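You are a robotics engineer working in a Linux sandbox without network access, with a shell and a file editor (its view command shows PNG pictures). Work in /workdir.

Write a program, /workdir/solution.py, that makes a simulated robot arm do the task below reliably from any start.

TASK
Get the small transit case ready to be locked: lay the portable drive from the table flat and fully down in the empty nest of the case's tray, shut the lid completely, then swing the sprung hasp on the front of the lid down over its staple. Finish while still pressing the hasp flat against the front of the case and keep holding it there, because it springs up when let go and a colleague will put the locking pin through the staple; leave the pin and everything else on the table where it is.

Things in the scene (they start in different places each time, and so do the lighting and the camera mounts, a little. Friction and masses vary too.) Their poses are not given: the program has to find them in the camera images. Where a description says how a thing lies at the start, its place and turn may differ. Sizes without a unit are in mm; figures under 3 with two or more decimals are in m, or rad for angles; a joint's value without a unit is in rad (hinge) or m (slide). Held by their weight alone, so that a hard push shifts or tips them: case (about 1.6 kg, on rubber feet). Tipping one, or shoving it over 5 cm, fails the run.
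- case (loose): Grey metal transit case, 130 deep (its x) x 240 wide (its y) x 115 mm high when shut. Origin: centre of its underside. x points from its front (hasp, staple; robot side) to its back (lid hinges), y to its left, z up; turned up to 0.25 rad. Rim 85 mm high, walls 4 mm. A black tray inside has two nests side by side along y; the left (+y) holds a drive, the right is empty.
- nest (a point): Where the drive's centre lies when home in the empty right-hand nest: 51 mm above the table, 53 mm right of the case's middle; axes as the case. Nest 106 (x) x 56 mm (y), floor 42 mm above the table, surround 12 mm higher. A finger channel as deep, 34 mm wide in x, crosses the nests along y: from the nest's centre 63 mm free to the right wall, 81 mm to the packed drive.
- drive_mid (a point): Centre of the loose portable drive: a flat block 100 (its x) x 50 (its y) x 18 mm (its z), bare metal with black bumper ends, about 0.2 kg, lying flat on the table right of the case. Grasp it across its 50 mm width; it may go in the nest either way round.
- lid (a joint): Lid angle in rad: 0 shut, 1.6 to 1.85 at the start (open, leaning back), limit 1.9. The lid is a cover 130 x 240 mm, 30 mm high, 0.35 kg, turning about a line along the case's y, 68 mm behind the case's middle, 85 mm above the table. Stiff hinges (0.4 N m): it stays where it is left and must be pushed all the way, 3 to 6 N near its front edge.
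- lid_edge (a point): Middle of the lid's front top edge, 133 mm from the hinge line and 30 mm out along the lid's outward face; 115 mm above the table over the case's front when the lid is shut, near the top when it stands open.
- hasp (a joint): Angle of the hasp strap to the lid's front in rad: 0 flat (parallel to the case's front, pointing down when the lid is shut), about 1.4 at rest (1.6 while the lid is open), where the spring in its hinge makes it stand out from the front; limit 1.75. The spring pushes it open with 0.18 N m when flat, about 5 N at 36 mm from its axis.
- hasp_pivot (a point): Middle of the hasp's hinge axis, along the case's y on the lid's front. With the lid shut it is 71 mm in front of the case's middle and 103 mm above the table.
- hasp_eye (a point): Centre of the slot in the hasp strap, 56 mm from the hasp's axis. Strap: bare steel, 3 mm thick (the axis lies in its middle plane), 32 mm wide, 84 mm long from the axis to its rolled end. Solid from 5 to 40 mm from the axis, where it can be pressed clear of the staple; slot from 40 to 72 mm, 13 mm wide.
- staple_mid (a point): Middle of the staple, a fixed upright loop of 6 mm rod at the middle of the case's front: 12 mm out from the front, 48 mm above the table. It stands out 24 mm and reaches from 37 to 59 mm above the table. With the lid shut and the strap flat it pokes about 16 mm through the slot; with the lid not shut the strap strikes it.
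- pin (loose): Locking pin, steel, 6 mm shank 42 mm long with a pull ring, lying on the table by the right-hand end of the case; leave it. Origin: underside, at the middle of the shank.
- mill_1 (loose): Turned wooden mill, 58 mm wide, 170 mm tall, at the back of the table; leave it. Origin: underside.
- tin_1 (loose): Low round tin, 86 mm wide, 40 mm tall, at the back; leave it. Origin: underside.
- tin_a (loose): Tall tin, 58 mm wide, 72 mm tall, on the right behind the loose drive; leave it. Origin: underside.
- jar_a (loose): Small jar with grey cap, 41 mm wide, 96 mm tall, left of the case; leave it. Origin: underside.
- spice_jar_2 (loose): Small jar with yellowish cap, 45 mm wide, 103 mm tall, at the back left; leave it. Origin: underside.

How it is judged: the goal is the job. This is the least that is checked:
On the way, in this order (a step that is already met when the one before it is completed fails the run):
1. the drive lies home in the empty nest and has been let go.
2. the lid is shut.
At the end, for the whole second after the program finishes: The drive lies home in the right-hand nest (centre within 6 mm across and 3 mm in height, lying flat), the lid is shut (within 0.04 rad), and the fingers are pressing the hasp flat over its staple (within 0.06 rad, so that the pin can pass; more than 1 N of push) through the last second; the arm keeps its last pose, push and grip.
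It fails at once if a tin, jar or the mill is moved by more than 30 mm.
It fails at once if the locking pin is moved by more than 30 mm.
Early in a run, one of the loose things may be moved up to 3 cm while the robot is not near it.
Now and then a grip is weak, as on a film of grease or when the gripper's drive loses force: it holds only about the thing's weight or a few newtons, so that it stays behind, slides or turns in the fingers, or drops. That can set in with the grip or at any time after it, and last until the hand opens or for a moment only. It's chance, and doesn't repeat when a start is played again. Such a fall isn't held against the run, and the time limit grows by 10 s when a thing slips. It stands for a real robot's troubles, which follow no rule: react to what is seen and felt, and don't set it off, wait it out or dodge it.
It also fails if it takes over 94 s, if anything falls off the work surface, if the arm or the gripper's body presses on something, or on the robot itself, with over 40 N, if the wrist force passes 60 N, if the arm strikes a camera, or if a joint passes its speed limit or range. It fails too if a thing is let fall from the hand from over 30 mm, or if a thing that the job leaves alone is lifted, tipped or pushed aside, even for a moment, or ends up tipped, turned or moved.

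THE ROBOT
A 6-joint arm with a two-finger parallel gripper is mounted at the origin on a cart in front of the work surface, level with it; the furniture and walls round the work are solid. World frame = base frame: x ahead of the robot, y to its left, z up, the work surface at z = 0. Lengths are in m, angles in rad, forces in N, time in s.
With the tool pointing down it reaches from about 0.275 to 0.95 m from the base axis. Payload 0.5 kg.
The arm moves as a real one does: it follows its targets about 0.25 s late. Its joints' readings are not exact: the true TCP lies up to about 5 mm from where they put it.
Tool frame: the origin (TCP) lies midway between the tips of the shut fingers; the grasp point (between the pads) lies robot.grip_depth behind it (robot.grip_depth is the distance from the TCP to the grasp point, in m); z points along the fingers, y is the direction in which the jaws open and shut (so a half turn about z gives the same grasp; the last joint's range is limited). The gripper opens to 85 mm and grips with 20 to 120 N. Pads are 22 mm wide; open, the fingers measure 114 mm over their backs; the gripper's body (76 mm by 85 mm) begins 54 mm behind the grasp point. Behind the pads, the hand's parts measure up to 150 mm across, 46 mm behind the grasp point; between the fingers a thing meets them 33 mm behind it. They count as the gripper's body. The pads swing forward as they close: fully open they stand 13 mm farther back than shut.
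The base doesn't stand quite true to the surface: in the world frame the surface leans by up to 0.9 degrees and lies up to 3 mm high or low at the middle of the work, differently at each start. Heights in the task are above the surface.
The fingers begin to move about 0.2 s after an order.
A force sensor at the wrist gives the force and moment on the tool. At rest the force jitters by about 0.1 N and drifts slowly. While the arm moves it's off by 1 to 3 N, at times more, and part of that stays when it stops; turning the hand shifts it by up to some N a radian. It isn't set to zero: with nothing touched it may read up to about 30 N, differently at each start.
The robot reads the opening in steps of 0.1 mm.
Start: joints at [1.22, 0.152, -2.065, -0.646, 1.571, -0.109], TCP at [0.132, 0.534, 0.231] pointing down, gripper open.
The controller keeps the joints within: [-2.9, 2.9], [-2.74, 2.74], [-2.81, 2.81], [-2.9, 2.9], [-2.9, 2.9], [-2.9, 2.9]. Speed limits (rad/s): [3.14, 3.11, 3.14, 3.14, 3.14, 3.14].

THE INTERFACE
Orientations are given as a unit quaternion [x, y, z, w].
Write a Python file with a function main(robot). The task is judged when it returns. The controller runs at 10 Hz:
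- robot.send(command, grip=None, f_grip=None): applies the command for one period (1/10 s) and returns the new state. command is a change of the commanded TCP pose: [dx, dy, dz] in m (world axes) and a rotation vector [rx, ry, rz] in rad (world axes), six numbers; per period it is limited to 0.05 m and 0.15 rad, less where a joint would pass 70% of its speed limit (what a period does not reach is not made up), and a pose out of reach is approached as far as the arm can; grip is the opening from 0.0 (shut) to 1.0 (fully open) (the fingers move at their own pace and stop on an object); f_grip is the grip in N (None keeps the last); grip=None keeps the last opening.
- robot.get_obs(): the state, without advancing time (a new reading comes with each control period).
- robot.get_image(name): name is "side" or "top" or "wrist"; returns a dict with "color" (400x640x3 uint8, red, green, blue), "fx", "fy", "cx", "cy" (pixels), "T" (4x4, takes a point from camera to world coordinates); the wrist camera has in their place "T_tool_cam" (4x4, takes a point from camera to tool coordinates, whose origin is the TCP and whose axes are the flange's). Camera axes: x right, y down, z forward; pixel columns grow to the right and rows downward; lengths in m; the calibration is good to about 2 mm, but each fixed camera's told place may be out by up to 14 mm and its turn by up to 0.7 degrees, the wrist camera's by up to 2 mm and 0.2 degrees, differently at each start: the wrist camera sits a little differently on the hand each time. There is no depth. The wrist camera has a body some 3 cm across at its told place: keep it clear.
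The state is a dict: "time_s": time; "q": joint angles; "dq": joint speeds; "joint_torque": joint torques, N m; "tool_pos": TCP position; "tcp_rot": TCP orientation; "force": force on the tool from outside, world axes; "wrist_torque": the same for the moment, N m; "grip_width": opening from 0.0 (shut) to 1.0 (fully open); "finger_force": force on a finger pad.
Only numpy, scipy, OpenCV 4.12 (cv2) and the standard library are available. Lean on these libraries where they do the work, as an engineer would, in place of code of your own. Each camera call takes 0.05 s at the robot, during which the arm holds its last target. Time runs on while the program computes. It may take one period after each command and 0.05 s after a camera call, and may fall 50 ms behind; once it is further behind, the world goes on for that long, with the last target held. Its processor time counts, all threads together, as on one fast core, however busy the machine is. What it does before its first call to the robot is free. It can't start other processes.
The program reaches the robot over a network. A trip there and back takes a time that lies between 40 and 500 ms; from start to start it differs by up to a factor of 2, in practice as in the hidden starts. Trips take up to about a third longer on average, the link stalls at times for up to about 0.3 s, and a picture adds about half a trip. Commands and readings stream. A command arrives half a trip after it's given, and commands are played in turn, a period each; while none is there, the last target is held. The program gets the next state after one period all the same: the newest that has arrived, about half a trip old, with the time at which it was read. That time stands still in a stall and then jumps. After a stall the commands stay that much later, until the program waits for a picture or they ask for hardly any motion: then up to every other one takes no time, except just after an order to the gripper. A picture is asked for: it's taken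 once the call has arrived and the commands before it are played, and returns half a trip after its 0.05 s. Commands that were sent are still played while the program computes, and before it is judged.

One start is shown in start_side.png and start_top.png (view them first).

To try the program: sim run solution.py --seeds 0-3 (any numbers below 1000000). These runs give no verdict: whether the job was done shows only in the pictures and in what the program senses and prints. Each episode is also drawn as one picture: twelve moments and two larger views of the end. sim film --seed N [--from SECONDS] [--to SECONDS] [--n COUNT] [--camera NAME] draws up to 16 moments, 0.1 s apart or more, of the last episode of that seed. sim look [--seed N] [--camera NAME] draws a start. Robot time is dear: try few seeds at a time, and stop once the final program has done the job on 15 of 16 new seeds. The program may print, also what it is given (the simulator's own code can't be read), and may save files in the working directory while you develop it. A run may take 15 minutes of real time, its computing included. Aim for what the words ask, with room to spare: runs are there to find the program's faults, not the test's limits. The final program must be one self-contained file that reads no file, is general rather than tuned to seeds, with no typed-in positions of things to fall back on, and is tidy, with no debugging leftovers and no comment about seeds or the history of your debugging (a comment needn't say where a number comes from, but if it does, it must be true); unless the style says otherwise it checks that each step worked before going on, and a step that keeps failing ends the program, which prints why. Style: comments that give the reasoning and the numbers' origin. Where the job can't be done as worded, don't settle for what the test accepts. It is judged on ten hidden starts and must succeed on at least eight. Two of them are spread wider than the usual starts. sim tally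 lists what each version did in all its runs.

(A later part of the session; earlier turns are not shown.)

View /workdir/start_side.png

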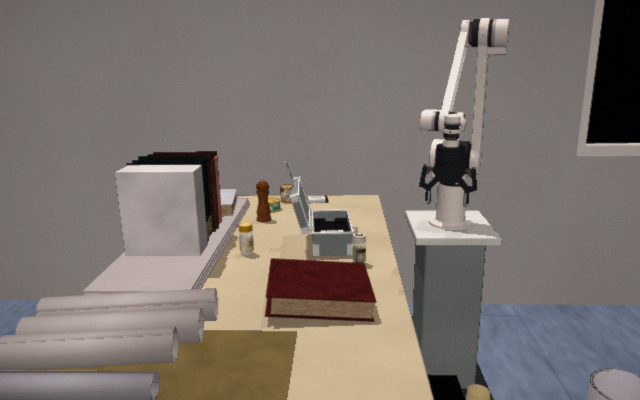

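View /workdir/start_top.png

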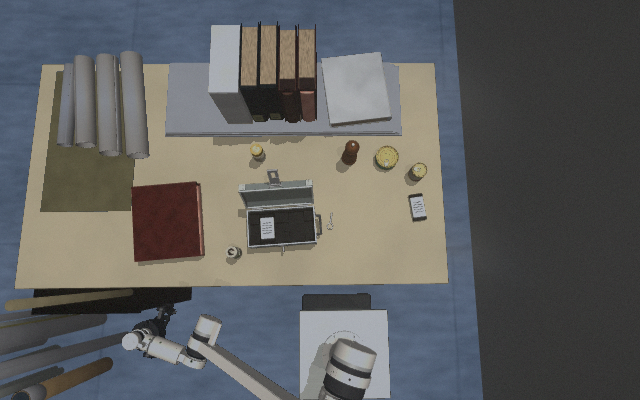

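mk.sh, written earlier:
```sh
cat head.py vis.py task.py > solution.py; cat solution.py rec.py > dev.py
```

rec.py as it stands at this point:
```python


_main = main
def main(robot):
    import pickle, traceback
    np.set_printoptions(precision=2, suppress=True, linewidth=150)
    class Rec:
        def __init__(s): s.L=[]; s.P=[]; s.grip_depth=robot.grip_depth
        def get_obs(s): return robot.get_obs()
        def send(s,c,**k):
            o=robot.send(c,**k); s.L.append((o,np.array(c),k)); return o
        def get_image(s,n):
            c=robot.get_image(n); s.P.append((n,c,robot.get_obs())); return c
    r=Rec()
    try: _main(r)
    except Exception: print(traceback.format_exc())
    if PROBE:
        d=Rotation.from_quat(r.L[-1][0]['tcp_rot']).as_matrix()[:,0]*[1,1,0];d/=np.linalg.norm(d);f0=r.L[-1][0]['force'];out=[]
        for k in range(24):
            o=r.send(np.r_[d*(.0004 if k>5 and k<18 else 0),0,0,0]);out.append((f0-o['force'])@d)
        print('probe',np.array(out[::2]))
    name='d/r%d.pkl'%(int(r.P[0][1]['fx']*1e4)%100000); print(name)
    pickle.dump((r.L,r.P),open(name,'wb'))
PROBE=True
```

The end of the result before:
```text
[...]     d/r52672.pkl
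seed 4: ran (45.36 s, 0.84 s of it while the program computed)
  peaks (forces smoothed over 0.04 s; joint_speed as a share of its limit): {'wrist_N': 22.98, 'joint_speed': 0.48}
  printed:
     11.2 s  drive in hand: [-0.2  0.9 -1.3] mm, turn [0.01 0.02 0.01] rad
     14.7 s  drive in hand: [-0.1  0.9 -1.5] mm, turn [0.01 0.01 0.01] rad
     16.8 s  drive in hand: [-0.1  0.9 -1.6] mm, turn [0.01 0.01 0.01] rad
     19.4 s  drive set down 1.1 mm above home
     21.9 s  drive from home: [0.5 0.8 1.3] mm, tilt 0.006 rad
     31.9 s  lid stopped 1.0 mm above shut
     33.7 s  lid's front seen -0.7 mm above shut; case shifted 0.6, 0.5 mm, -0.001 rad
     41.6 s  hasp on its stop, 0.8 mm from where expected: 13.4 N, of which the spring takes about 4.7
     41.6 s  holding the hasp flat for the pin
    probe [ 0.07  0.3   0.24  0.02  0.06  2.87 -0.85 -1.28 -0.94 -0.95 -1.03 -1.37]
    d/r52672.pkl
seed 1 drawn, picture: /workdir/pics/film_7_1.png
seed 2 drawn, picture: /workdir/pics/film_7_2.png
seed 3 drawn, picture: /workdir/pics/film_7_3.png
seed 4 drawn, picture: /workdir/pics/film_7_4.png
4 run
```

```bash
cd /workdir; sed -i "s|int(r.P\[0\]\[1\]\['fx'\]\*1e4)%100000|int(abs(r.P[0][1]['T'][0,3])*1e8)%100000|; s/PROBE=True/PROBE=False/" rec.py; sh mk.sh; sim film --seed 1 --from 8.5 --to 11 --n 12 --camera wrist; sim film --seed 3 --from 14.5 --to 20 --n 12 --camera wrist
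```

```text
picture: /workdir/pics/part_0_1.png
picture: /workdir/pics/part_1_3.png
```

View /workdir/pics/part_0_1.png

View /workdir/pics/part_1_3.png

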